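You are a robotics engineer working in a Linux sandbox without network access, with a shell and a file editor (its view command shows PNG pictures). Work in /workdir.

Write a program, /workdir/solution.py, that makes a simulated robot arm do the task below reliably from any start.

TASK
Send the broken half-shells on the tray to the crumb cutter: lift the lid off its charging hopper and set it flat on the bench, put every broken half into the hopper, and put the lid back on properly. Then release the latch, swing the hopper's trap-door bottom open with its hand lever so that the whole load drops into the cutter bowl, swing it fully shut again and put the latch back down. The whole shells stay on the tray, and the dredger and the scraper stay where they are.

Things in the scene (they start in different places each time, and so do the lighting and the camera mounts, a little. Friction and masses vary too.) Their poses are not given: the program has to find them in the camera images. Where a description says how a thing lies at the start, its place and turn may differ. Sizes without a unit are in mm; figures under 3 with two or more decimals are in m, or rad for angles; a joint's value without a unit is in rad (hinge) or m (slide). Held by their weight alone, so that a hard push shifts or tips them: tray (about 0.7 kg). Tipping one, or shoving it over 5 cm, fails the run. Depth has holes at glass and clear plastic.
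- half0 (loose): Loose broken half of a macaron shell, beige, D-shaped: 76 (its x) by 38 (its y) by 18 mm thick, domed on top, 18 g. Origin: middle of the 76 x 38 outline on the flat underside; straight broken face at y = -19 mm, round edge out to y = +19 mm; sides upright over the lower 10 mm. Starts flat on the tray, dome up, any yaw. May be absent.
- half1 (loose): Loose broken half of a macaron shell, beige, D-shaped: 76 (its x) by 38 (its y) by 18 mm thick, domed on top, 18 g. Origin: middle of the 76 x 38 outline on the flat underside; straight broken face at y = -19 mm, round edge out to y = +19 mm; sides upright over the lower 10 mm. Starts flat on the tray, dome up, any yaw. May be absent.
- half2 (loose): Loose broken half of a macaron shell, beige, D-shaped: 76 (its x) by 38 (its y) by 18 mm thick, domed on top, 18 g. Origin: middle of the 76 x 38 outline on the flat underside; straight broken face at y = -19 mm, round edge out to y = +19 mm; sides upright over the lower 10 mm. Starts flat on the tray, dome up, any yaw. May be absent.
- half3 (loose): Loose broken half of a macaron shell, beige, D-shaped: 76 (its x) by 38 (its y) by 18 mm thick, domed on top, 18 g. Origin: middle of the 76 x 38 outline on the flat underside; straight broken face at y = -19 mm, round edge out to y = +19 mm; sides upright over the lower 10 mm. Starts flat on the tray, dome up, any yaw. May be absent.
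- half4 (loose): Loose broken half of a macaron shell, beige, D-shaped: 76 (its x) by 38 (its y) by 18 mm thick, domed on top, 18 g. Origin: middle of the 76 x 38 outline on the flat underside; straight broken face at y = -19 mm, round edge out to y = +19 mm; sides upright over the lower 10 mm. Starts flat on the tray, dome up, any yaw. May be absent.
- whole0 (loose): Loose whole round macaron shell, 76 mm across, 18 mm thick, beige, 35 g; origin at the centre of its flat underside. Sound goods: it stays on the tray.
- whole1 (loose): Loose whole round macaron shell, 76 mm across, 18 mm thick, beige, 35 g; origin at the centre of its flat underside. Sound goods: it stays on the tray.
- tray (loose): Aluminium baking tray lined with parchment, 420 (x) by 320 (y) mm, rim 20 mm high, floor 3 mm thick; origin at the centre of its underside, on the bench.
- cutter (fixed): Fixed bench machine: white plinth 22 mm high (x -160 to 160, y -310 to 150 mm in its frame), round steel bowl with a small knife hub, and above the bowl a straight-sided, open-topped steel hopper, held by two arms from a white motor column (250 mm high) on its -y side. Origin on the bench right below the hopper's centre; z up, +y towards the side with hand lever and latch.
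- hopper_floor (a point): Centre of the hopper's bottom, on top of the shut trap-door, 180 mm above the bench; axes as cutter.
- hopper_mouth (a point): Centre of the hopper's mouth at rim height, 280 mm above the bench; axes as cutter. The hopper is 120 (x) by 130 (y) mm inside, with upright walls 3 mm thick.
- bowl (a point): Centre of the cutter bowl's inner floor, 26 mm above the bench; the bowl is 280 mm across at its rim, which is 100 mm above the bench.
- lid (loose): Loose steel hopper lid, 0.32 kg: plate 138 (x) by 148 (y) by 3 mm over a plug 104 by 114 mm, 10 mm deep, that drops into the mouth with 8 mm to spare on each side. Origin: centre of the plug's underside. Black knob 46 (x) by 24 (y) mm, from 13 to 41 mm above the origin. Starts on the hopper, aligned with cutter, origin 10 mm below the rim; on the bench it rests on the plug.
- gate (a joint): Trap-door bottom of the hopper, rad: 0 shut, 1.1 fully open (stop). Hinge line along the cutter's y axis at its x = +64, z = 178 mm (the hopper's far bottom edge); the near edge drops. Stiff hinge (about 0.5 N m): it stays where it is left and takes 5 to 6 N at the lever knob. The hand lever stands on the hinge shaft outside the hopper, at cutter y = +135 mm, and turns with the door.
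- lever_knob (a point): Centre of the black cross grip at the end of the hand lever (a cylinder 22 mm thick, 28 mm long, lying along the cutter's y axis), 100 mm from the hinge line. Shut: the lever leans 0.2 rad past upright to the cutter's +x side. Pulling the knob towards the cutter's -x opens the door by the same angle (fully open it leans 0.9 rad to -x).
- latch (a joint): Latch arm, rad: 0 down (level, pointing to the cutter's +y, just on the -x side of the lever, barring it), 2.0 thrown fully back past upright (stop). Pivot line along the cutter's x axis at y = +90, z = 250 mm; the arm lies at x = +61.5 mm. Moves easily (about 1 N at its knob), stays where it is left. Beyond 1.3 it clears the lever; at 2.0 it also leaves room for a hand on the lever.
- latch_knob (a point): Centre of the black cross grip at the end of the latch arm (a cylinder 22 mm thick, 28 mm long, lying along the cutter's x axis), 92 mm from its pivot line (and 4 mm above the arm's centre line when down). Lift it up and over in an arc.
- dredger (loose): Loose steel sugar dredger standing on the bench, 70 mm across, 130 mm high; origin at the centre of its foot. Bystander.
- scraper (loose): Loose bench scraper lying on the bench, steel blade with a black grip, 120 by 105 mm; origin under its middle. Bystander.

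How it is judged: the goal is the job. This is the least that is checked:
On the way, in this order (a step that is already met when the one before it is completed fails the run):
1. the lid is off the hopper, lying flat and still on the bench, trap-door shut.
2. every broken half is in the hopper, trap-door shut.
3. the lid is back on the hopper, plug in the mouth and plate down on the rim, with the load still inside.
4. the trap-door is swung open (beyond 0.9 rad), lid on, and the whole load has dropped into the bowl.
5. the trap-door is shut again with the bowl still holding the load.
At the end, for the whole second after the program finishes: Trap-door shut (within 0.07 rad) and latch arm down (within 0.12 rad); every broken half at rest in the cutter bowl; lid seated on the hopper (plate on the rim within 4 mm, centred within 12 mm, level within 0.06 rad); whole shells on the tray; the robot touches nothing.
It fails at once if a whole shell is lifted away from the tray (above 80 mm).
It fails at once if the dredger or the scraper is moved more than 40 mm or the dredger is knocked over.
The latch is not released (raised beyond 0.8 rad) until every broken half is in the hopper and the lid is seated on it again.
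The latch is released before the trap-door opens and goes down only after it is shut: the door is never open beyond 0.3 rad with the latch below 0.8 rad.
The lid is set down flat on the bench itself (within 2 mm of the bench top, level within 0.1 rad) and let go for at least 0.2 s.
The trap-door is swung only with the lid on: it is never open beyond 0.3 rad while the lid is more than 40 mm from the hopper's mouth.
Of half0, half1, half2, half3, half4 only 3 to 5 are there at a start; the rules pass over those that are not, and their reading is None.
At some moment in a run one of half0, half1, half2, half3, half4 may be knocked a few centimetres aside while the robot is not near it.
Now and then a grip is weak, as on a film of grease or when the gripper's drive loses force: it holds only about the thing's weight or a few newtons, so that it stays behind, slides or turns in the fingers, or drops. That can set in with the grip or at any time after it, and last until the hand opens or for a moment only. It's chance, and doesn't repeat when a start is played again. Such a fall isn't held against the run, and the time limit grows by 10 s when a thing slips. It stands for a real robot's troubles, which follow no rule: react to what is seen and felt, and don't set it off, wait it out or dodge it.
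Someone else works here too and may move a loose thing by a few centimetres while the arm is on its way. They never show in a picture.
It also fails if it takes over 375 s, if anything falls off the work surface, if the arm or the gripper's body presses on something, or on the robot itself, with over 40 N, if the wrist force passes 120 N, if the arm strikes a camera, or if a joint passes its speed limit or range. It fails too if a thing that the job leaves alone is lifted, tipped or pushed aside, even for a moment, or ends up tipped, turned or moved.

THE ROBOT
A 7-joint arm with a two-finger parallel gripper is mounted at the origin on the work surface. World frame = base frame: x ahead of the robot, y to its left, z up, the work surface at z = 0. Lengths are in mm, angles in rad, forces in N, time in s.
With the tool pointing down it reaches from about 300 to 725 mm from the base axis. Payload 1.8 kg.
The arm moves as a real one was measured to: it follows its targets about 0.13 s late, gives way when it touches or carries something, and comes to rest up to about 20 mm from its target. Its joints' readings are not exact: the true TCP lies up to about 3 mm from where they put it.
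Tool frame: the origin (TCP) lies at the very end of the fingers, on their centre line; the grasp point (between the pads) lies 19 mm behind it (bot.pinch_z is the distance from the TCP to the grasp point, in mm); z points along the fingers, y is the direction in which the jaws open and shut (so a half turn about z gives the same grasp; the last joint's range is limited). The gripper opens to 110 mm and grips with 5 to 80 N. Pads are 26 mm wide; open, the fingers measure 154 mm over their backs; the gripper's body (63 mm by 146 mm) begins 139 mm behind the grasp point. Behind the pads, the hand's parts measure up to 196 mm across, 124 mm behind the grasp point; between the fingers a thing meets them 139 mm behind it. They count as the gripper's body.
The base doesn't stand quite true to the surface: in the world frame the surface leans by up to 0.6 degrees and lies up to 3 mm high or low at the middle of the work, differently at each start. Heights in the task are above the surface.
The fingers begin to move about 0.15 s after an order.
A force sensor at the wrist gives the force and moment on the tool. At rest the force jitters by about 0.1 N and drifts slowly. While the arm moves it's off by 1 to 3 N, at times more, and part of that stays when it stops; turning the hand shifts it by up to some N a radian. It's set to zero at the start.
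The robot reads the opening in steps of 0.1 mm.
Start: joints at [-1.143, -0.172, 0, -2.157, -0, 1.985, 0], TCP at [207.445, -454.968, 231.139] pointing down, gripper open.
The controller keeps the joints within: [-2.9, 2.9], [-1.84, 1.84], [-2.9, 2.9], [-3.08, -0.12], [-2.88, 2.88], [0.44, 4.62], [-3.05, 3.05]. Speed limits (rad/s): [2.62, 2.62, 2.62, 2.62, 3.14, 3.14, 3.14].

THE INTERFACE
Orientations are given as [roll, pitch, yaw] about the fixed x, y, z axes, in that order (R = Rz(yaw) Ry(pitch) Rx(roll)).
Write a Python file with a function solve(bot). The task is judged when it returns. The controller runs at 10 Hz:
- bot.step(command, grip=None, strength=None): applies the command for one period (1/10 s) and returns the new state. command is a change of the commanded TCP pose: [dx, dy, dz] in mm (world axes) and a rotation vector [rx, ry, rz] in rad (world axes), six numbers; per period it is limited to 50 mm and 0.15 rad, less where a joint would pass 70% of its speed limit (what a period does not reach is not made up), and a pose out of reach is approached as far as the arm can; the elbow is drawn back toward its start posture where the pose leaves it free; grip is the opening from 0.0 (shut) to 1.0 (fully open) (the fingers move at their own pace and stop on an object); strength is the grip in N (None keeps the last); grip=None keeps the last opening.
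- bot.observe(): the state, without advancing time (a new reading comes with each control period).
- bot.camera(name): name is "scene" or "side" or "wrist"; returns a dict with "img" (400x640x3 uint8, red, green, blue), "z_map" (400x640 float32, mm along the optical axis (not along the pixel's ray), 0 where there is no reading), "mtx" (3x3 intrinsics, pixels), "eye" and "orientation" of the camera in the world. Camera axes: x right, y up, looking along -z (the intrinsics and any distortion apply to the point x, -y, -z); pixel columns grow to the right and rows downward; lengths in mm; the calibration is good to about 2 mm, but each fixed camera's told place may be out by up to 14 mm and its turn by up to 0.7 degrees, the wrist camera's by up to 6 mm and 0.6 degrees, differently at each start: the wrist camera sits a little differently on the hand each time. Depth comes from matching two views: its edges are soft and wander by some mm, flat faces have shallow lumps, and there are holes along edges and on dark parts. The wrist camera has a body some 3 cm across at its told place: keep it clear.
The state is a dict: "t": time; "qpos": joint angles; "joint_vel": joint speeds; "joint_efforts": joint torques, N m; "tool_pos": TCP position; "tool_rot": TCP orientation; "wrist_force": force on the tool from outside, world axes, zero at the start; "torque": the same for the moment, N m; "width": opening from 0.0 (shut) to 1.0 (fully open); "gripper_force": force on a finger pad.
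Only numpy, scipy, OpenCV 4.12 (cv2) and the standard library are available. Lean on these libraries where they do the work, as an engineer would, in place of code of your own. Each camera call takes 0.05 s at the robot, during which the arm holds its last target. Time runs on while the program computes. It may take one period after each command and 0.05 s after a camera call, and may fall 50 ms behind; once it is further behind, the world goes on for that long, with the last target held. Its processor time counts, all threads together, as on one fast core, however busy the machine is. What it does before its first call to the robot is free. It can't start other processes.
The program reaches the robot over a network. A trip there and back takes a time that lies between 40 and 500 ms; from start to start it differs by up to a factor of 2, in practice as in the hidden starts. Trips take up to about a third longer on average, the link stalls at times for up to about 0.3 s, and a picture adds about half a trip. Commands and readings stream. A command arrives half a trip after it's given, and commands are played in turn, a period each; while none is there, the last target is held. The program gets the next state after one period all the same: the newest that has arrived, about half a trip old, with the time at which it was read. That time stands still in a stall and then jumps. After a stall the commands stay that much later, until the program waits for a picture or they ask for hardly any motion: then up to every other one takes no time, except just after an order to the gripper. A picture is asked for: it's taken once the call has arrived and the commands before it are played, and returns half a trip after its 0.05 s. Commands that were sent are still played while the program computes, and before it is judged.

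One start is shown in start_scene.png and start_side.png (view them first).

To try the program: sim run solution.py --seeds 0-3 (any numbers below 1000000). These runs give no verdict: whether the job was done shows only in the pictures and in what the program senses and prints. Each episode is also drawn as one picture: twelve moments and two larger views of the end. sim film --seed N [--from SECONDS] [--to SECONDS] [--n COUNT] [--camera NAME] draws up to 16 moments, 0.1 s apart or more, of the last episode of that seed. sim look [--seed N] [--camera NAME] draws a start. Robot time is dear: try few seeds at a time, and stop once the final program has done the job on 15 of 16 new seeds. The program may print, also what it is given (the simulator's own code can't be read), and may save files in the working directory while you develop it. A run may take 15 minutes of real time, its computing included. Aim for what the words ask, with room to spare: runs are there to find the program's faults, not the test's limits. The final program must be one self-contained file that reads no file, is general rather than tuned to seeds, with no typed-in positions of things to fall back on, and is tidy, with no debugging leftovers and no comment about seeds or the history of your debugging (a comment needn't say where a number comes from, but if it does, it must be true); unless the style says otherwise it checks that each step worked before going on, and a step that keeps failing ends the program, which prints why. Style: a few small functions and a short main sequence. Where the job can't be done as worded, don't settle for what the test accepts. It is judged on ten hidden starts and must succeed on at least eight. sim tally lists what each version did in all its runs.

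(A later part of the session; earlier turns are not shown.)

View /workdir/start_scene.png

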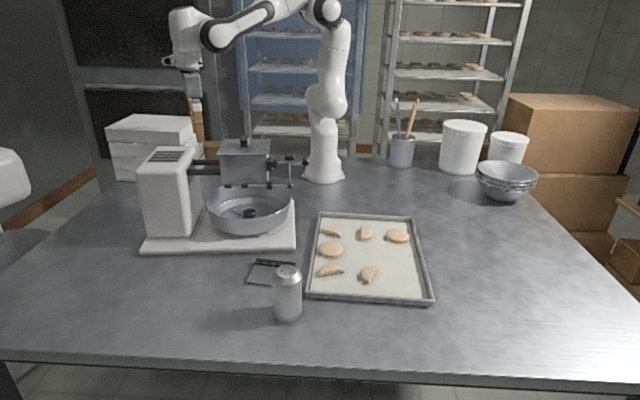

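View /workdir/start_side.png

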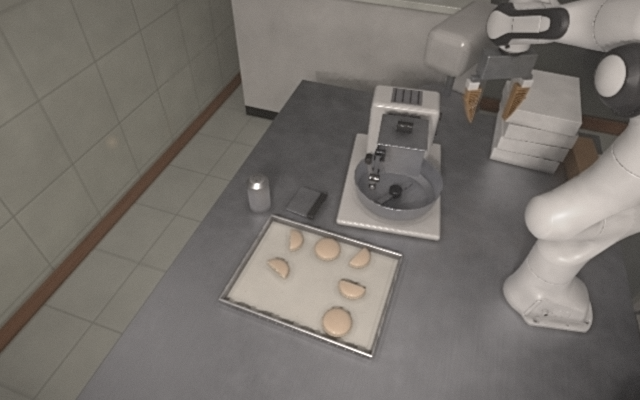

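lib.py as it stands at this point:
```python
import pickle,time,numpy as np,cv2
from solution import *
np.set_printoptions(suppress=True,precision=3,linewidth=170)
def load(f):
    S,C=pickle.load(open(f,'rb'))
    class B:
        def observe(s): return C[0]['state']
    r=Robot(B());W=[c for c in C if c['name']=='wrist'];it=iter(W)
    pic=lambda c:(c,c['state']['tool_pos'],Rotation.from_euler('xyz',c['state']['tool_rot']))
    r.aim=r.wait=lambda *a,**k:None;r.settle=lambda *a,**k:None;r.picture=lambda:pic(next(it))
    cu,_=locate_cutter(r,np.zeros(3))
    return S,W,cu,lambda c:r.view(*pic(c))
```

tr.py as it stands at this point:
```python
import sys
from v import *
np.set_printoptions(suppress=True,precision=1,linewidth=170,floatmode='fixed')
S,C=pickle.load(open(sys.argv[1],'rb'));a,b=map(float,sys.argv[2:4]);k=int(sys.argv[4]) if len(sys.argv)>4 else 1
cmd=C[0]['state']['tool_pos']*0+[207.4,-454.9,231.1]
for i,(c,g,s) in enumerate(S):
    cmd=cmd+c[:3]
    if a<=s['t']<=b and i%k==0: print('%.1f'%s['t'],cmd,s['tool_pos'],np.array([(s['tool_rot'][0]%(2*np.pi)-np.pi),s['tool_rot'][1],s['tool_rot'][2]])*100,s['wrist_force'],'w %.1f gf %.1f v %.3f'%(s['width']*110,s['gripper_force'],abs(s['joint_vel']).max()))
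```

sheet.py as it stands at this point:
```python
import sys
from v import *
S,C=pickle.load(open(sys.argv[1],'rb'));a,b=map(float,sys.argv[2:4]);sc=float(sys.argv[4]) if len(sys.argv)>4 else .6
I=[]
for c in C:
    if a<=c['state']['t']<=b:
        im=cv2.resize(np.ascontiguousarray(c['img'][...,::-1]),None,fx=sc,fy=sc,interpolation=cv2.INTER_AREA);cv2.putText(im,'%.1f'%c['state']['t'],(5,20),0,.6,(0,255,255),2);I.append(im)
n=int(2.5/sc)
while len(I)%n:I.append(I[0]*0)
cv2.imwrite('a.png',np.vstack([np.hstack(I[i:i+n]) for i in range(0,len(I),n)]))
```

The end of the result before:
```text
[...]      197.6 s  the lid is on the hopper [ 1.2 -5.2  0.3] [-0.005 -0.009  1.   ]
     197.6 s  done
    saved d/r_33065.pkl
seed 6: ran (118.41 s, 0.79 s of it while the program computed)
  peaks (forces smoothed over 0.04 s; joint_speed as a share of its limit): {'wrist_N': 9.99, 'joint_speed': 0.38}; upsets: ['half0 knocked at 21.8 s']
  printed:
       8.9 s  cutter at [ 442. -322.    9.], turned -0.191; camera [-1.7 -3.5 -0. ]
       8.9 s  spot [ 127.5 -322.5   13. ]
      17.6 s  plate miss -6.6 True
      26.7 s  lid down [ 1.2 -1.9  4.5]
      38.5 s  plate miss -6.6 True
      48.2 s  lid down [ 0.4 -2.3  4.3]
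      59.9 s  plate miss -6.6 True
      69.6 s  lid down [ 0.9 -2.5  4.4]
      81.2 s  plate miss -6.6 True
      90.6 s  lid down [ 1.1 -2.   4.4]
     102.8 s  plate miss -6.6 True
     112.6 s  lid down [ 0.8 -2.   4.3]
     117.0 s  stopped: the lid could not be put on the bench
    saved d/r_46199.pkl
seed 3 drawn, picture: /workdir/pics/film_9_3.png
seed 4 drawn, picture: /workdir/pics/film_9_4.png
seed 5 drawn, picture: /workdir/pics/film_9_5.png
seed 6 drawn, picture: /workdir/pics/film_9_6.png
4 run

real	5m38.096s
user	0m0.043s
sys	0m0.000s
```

```bash
cd /workdir; cat > t3.py <<'E'
from lib import *
I=[]
for f,t in (('45023',165.9),('36417',215.6),('33065',159.3)):
    S,W,cu,V=load('d/r_%s.pkl'%f)
    I.append(min(W,key=lambda c:abs(c['state']['t']-t))['img'][...,::-1])
    for c in W[-9:]:
        l=find_lid(V(c));print(round(c['state']['t']),l and (cu.local(l.centre).round(1),round(l.yaw-cu.yaw,3)))
S,W,cu,V=load('d/r_46199.pkl');I.append(W[4]['img'][...,::-1])
cv2.imwrite('a.png',np.vstack([np.hstack(I[:2]),np.hstack(I[2:])]))
E
python3 t3.py; python3 tr.py d/r_36417.pkl 102 119 2
```

View /workdir/a.png

```text
   1.6 s  cutter at [ 421. -390.   -3.], turned 0.088; camera [-1.9 -2.3 -0. ]
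112 (array([-301.7,   78.1,   14.5]), np.float64(0.007))
130 (array([  1.7,  -2.6, 283.3]), np.float64(0.001))
146 (array([  1.5,  -3.3, 282.7]), np.float64(-0.021))
149 (array([  1.6,  -3.2, 282.8]), np.float64(-0.029))
163 (array([  2.5,  -3.2, 282.8]), np.float64(-0.022))
166 None
185 (array([  1.9,  -3. , 282.8]), np.float64(-0.024))
201 (array([  1.6,  -3. , 282.6]), np.float64(-0.017))
203 (array([  1.3,  -3.9, 283.2]), np.float64(-0.02))
   1.6 s  cutter at [ 464. -204.    1.], turned 0.101; camera [-3.1 -2.1 -0. ]
160 (array([-305.3,  -24.8,   14.5]), np.float64(0.005))
177 (array([  3.2,  -1.1, 283.2]), np.float64(0.004))
194 (array([  3.4,  -1.9, 282.4]), np.float64(-0.001))
196 (array([  3.6,  -1.3, 282.5]), np.float64(-0.008))
212 (array([  3.5,  -1.2, 282.4]), np.float64(-0.011))
216 None
234 (array([  4.1,  -1.2, 282.4]), np.float64(-0.01))
250 (array([  2.5,  -1.5, 282.3]), np.float64(-0.004))
253 (array([  3. ,  -2.3, 283.1]), np.float64(-0.002))
   1.6 s  cutter at [ 574. -260.   -7.], turned -0.108; camera [-5.8 -2.8 -0. ]
108 (array([-311. ,   12.7,   14.3]), np.float64(0.003))
123 (array([  2.4,  -1.6, 283.3]), np.float64(-0.002))
139 (array([  1.9,  -4.6, 282.9]), np.float64(-0.022))
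142 (array([  1.5,  -4.9, 282.9]), np.float64(-0.03))
156 (array([  1.2,  -4.8, 282.8]), np.float64(-0.031))
159 None
177 (array([  0.8,  -4.7, 282.8]), np.float64(-0.031))
195 (array([  1.6,  -4.8, 283. ]), np.float64(-0.024))
198 (array([  1.8,  -5.1, 283.4]), np.float64(-0.034))
   1.6 s  cutter at [ 442. -322.    9.], turned -0.191; camera [-1.7 -3.5 -0. ]
102.2 [539.5 312.7 111.3] [537.4 307.5 106.0] [ 2.0  0.7 99.1] [1.9 0.5 0.2] w 110.0 gf 0.0 v 0.068
102.7 [539.8 313.3 111.3] [538.6 306.0 105.7] [ 1.3  1.0 99.3] [2.2 0.5 0.1] w 110.0 gf 0.0 v 0.006
102.9 [540.1 313.7 106.1] [538.6 306.0 105.7] [ 1.2  1.1 99.3] [ 1.9  0.2 -0.1] w 110.0 gf 0.0 v 0.023
103.1 [539.9 313.5  91.8] [540.1 307.0 105.9] [ 0.8  0.7 99.4] [2.0 0.1 0.0] w 64.2 gf 0.0 v 0.066
103.3 [538.9 312.8  72.5] [541.7 308.1 103.4] [ 0.2  0.2 99.5] [ 1.9 -0.1  0.8] w 54.2 gf 0.0 v 0.148
103.5 [538.7 312.2  54.9] [541.1 307.7  86.8] [-0.0 -0.2 99.5] [ 2.2 -0.2 -0.0] w 54.1 gf 0.0 v 0.242
103.7 [538.1 311.9  45.1] [539.6 306.7  66.1] [ 0.1 -0.1 99.5] [ 1.7  0.4 -0.6] w 54.1 gf 0.0 v 0.210
103.9 [538.0 311.4  43.1] [539.1 306.1  48.6] [ 0.3 -0.0 99.3] [ 2.3 -0.5 -0.9] w 54.1 gf 0.0 v 0.109
104.1 [538.0 311.4  43.1] [538.9 305.9  41.9] [ 0.3  0.1 99.2] [ 1.9  0.3 -0.4] w 54.1 gf 0.0 v 0.037
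104.3 [537.9 311.2  42.0] [539.4 306.1  41.6] [ 0.2 -0.0 99.0] [2.1 0.5 0.1] w 54.1 gf 0.0 v 0.040
104.5 [537.6 311.0  40.8] [539.7 306.3  41.6] [ 0.1 -0.1 98.8] [ 2.0  0.2 -0.1] w 54.1 gf 0.0 v 0.034
104.7 [537.2 310.7  39.9] [539.7 306.1  41.0] [ 0.1 -0.1 98.6] [ 1.8  0.2 -0.2] w 54.1 gf 0.0 v 0.028
104.9 [537.0 310.7  39.1] [539.2 305.8  40.0] [ 0.0 -0.1 98.5] [ 2.2  0.1 -0.4] w 54.1 gf 0.0 v 0.025
105.5 [537.3 310.8  37.2] [538.6 305.4  38.9] [ 0.0 -0.0 98.3] [ 2.0  0.1 -0.2] w 54.1 gf 0.0 v 0.003
105.7 [537.3 310.9  33.0] [538.7 305.4  38.8] [ 0.0 -0.1 98.2] [ 2.0  0.2 -0.0] w 54.1 gf 0.0 v 0.018
105.8 [537.4 311.0  28.7] [538.4 305.3  37.0] [-0.0 -0.1 98.1] [ 2.2  0.2 -0.0] w 54.1 gf 0.0 v 0.038
106.1 [537.6 311.1  24.4] [538.1 305.2  32.5] [-0.0 -0.1 98.0] [2.4 0.1 0.3] w 54.1 gf 0.0 v 0.044
106.3 [537.9 311.2  20.1] [538.1 305.4  27.7] [ 0.0 -0.0 98.0] [ 2.1  0.1 -0.2] w 54.1 gf 0.0 v 0.041
106.5 [538.1 311.2  15.8] [538.3 305.5  23.5] [ 0.1 -0.0 97.9] [1.8 0.3 0.0] w 54.1 gf 0.0 v 0.044
106.7 [538.2 311.3  11.5] [538.6 305.6  19.3] [ 0.1 -0.0 97.8] [ 1.8 -0.0  0.0] w 54.1 gf 0.0 v 0.040
106.9 [538.2 311.2   7.3] [538.8 305.8  14.9] [ 0.0 -0.0 97.8] [ 2.2  0.5 -0.2] w 54.1 gf 0.0 v 0.043
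107.1 [538.2 311.1   3.0] [538.9 305.9  10.6] [ 0.0 -0.0 97.8] [ 2.4  0.3 -0.0] w 54.1 gf 0.0 v 0.040
107.3 [538.1 311.0  -1.3] [538.9 305.9   6.3] [ 0.0 -0.0 97.7] [ 2.1  0.4 -0.4] w 54.1 gf 0.0 v 0.044
107.5 [538.1 310.9   5.8] [539.1 306.0   4.8] [ 0.0 -0.1 97.7] [ 0.9 -0.6  4.1] w 54.1 gf 2.2 v 0.008
107.7 [538.1 310.9   5.8] [539.1 306.0   4.7] [-0.0 -0.1 97.7] [ 1.1 -0.4  4.5] w 54.1 gf 2.3 v 0.008
107.9 [538.1 310.9   5.8] [539.1 306.0   4.8] [-0.0 -0.1 97.6] [ 1.0 -0.4  4.3] w 54.1 gf 2.2 v 0.005
108.1 [538.1 310.9   5.8] [539.6 306.4   4.9] [-0.1 -0.2 97.6] [ 1.4 -0.2  3.8] w 34.7 gf 20.5 v 0.008
108.2 [537.8 310.6   8.0] [539.6 306.4   4.9] [-0.1 -0.2 97.5] [ 1.4 -0.0  4.1] w 34.7 gf 20.5 v 0.008
108.5 [537.5 310.3  23.3] [539.6 306.4   5.0] [-0.1 -0.2 97.5] [1.3 0.0 3.2] w 34.7 gf 20.4 v 0.006
108.7 [537.2 310.1  38.6] [540.4 306.7   6.5] [-0.2 -0.4 97.5] [ 1.9 -0.1 -0.9] w 34.6 gf 20.0 v 0.032
108.9 [536.0 309.5  41.9] [542.7 307.3  17.1] [-0.6 -1.0 97.4] [ 2.0 -0.4 -0.9] w 34.6 gf 20.0 v 0.141
109.0 [534.4 308.9  57.8] [542.8 307.1  31.0] [-0.8 -1.1 97.4] [2.0 0.3 0.5] w 34.6 gf 20.0 v 0.098
109.3 [533.8 308.1 101.0] [540.6 306.2  38.1] [-0.4 -0.6 97.1] [ 2.2 -0.3 -1.6] w 34.6 gf 20.0 v 0.142
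109.5 [532.4 298.1 153.9] [539.7 304.7  58.3] [ 0.1  0.2 94.6] [ 2.2  0.2 -1.1] w 34.6 gf 20.0 v 0.432
109.7 [528.1 266.6 196.2] [541.4 302.5 105.8] [-0.2  0.4 89.0] [ 2.8  1.7 -0.8] w 34.6 gf 20.0 v 0.589
109.8 [521.7 220.0 230.3] [540.6 286.8 162.8] [-0.8 -0.0 82.1] [1.9 0.4 0.1] w 34.6 gf 20.0 v 0.471
110.0 [514.9 171.0 263.2] [538.5 250.5 206.7] [-1.2  0.1 74.9] [3.4 2.6 1.9] w 34.6 gf 20.0 v 0.420
110.2 [508.1 121.8 295.2] [534.7 200.2 239.6] [-0.9  0.4 67.0] [ 1.5 -0.9 -0.0] w 34.6 gf 20.0 v 0.420
110.5 [501.0  69.9 318.5] [526.3 150.2 271.5] [-0.1  0.5 58.9] [ 1.8 -0.6 -0.7] w 34.6 gf 20.0 v 0.381
110.7 [493.2  13.6 326.7] [516.7 102.9 302.3] [ 1.0 -0.0 50.7] [ 1.8  0.5 -0.2] w 34.6 gf 20.0 v 0.306
110.9 [485.1 -45.1 327.2] [508.5  50.0 322.3] [ 1.8 -0.6 41.8] [ 0.9 -0.3  0.5] w 34.6 gf 20.0 v 0.304
111.0 [ 477.0 -103.9  327.2] [501.7  -6.2 325.9] [ 1.9 -0.6 34.6] [ 1.0 -0.2  0.8] w 34.6 gf 20.0 v 0.346
111.2 [ 469.0 -161.6  327.2] [492.9 -64.2 323.8] [ 2.0 -0.2 27.5] [ 2.2 -0.7  1.5] w 34.6 gf 20.0 v 0.362
111.5 [ 463.1 -204.7  327.2] [ 480.8 -124.9  322.2] [ 2.2 -0.1 19.9] [ 1.0 -1.3 -0.5] w 34.6 gf 20.0 v 0.365
111.7 [ 460.9 -220.4  327.2] [ 465.2 -175.6  321.5] [ 2.8 -0.4 13.4] [ 0.5 -0.5  0.4] w 34.6 gf 20.0 v 0.327
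111.8 [ 460.8 -221.5  325.1] [ 456.0 -208.1  323.3] [ 2.6 -0.8  9.4] [ 0.3 -1.8  0.2] w 34.6 gf 20.0 v 0.190
111.9 [ 464.5 -221.5  310.6] [ 455.2 -214.9  323.5] [ 2.3 -0.8  8.5] [ 0.9 -1.6  0.1] w 34.6 gf 20.0 v 0.091
112.2 [ 466.3 -224.4  302.2] [ 458.5 -215.0  319.7] [1.6 0.1 8.9] [ 1.4 -0.3 -0.2] w 34.6 gf 20.0 v 0.107
112.5 [ 467.7 -228.4  302.2] [ 463.7 -215.5  311.3] [0.8 0.3 9.2] [ 0.8  0.1 -0.1] w 34.6 gf 20.0 v 0.147
112.7 [ 467.2 -230.2  302.2] [ 466.0 -218.9  301.5] [0.3 0.8 8.8] [ 1.3 -0.1 -1.2] w 34.6 gf 20.0 v 0.118
112.8 [ 466.9 -231.3  302.6] [ 466.5 -222.9  299.6] [-0.1  0.8  8.8] [ 1.5 -0.3 -0.6] w 34.6 gf 20.0 v 0.113
113.0 [ 466.7 -230.9  303.2] [ 466.0 -225.8  300.1] [-0.4  0.6  9.1] [ 1.5 -0.8 -0.7] w 34.6 gf 20.0 v 0.100
113.2 [ 466.7 -229.9  303.3] [ 465.7 -227.9  300.6] [-0.7  0.5  9.6] [ 1.0 -0.2 -0.3] w 34.6 gf 20.0 v 0.090
113.5 [ 466.8 -228.5  303.5] [ 465.5 -228.6  300.9] [-0.9  0.6 10.0] [ 1.2 -0.4 -0.0] w 34.6 gf 20.0 v 0.079
113.7 [ 466.9 -227.1  303.4] [ 465.4 -228.9  301.2] [-1.1  0.7 10.3] [ 1.2 -0.4 -0.3] w 34.6 gf 20.0 v 0.074
113.8 [ 467.0 -225.6  303.4] [ 465.3 -229.0  301.4] [-1.3  0.7 10.4] [ 1.3 -0.4 -0.2] w 34.6 gf 20.0 v 0.068
114.0 [ 467.1 -224.0  303.2] [ 465.2 -229.3  301.6] [-1.5  0.8 10.5] [ 0.9 -0.1 -0.4] w 34.6 gf 20.0 v 0.062
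114.3 [ 467.4 -222.3  303.0] [ 465.2 -229.1  301.8] [-1.5  0.7 10.4] [ 0.9 -0.3 -0.3] w 34.6 gf 20.0 v 0.062
114.5 [ 467.4 -221.1  302.8] [ 465.5 -227.8  301.5] [-1.0  0.5 10.3] [ 1.2 -0.1 -0.1] w 34.6 gf 20.0 v 0.058
114.7 [ 467.4 -220.4  302.8] [ 465.8 -226.3  301.1] [-0.5  0.3 10.2] [ 1.6 -0.5 -0.5] w 34.6 gf 20.0 v 0.052
114.8 [ 467.3 -220.2  302.9] [ 466.0 -225.2  300.8] [-0.1  0.2 10.1] [ 1.4 -0.5 -0.3] w 34.6 gf 20.0 v 0.051
115.0 [ 467.2 -220.2  303.1] [ 466.0 -224.6  300.7] [ 0.1  0.1 10.1] [ 1.3 -0.5 -0.3] w 34.6 gf 20.0 v 0.047
115.3 [ 467.1 -220.2  303.3] [ 466.1 -224.4  300.7] [ 0.2  0.0 10.1] [ 1.2 -0.3 -0.3] w 34.6 gf 20.0 v 0.045
115.5 [ 467.0 -220.3  303.4] [ 466.0 -224.5  300.8] [ 0.2  0.0 10.1] [ 1.2 -0.4 -0.3] w 34.6 gf 20.0 v 0.039
115.6 [ 466.9 -220.3  298.6] [ 466.0 -224.5  300.8] [ 0.1  0.0 10.1] [ 1.1 -0.2 -0.2] w 34.6 gf 20.0 v 0.037
115.8 [ 466.8 -220.3  289.1] [ 465.9 -224.6  300.7] [ 0.1  0.1 10.1] [ 1.2 -0.5 -0.2] w 34.6 gf 20.0 v 0.035
116.0 [ 466.7 -220.3  279.5] [ 466.1 -224.7  297.1] [ 0.0 -0.0 10.1] [1.2 0.0 0.4] w 34.6 gf 20.0 v 0.101
116.2 [ 466.5 -220.3  270.0] [ 465.8 -224.5  287.4] [ 0.0 -0.0 10.2] [ 1.1  0.0 -0.3] w 34.6 gf 20.0 v 0.130
116.5 [ 466.7 -220.4  261.6] [ 465.1 -224.2  277.0] [ 0.0 -0.0 10.2] [ 1.1 -0.2 -0.4] w 34.6 gf 20.0 v 0.124
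116.7 [ 467.0 -220.6  260.4] [ 464.6 -223.9  268.2] [ 0.0 -0.1 10.2] [ 1.2 -0.8  0.1] w 34.6 gf 20.0 v 0.117
116.8 [ 467.6 -220.9  260.4] [ 463.8 -223.5  260.7] [ 0.0 -0.1 10.2] [ 0.7  0.0 -0.6] w 34.6 gf 20.0 v 0.064
117.1 [ 468.0 -221.2  260.4] [ 463.5 -223.4  258.7] [ 0.0 -0.1 10.1] [ 1.2 -0.3  0.1] w 34.6 gf 20.0 v 0.021
117.3 [ 468.0 -221.2  260.4] [ 463.7 -223.6  258.8] [-0.0 -0.1 10.1] [ 1.2 -0.5 -0.1] w 34.6 gf 20.0 v 0.020
117.5 [ 468.0 -221.2  260.4] [ 463.8 -223.6  258.9] [-0.1 -0.2 10.1] [ 1.2 -0.6  0.0] w 42.4 gf 0.0 v 0.018
117.7 [ 468.0 -221.2  260.4] [ 463.8 -223.6  258.9] [-0.1 -0.2 10.1] [ 1.4 -0.4  0.1] w 43.6 gf 0.0 v 0.018
117.8 [ 469.1 -221.7  262.6] [ 463.8 -223.6  258.9] [-0.1 -0.2 10.1] [ 1.3 -0.3 -0.1] w 43.6 gf 0.0 v 0.018
118.0 [ 469.5 -222.0  275.0] [ 463.8 -223.6  258.9] [-0.1 -0.2 10.1] [ 1.4 -0.4 -0.1] w 43.6 gf 0.0 v 0.016
118.2 [ 470.2 -222.3  296.8] [ 463.8 -223.7  259.0] [-0.1 -0.2 10.1] [ 1.2 -0.4 -0.2] w 43.6 gf 0.0 v 0.017
118.4 [ 470.2 -222.3  314.9] [ 467.6 -225.7  266.7] [-0.6 -1.0 10.0] [ 1.8 -0.8 -0.4] w 43.6 gf 0.0 v 0.180
118.7 [ 469.2 -221.7  321.5] [ 469.6 -226.9  287.7] [-0.8 -1.1 10.0] [ 0.3 -0.1 -0.1] w 43.6 gf 0.0 v 0.294
118.8 [ 467.3 -220.6  322.5] [ 471.1 -227.6  307.4] [-0.9 -1.4 10.0] [ 1.8 -0.1  1.9] w 43.6 gf 0.0 v 0.178
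```

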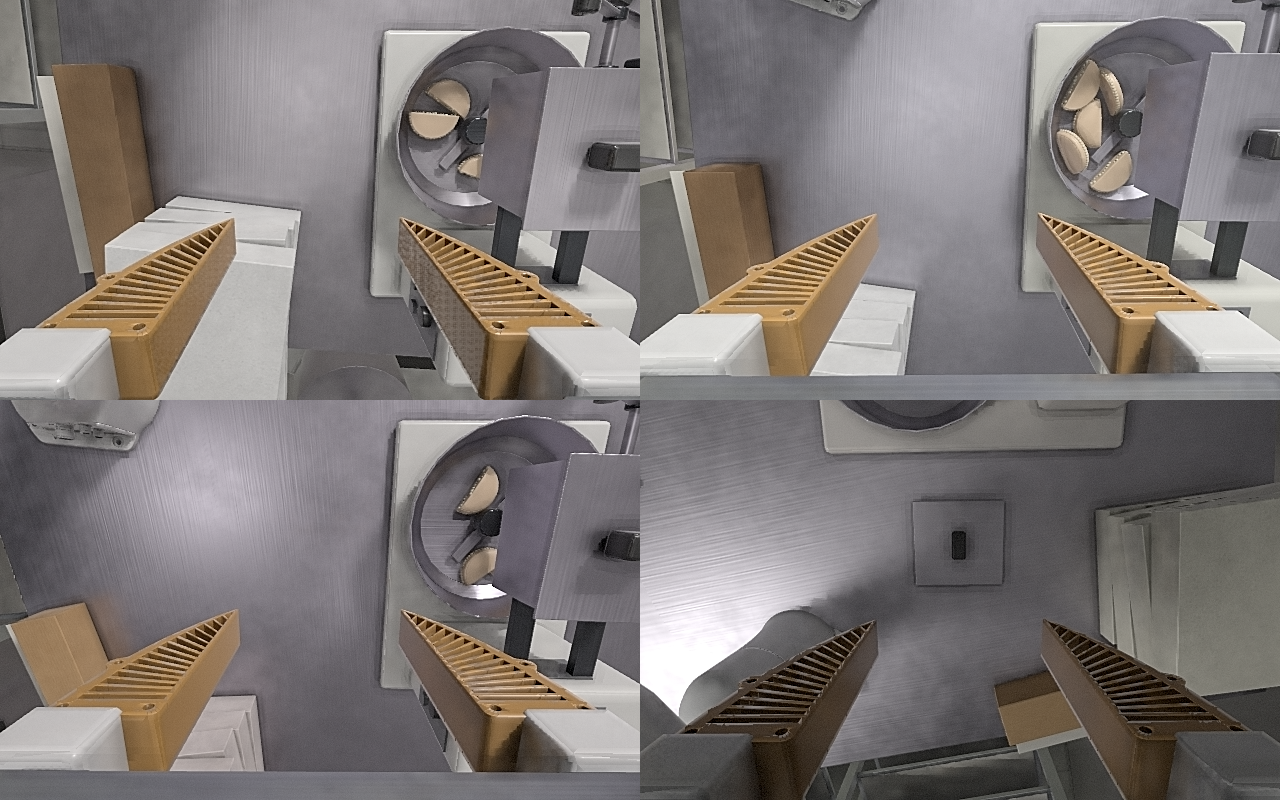

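```bash
cd /workdir; sim film --seed 5 --from 146.5 --to 151 --n 16 --camera side; python3 sheet.py d/r_33065.pkl 120 200 .8
```

View /workdir/pics/film_9_5.png

View /workdir/a.png

```text
picture: /workdir/pics/part_0_5.png
```

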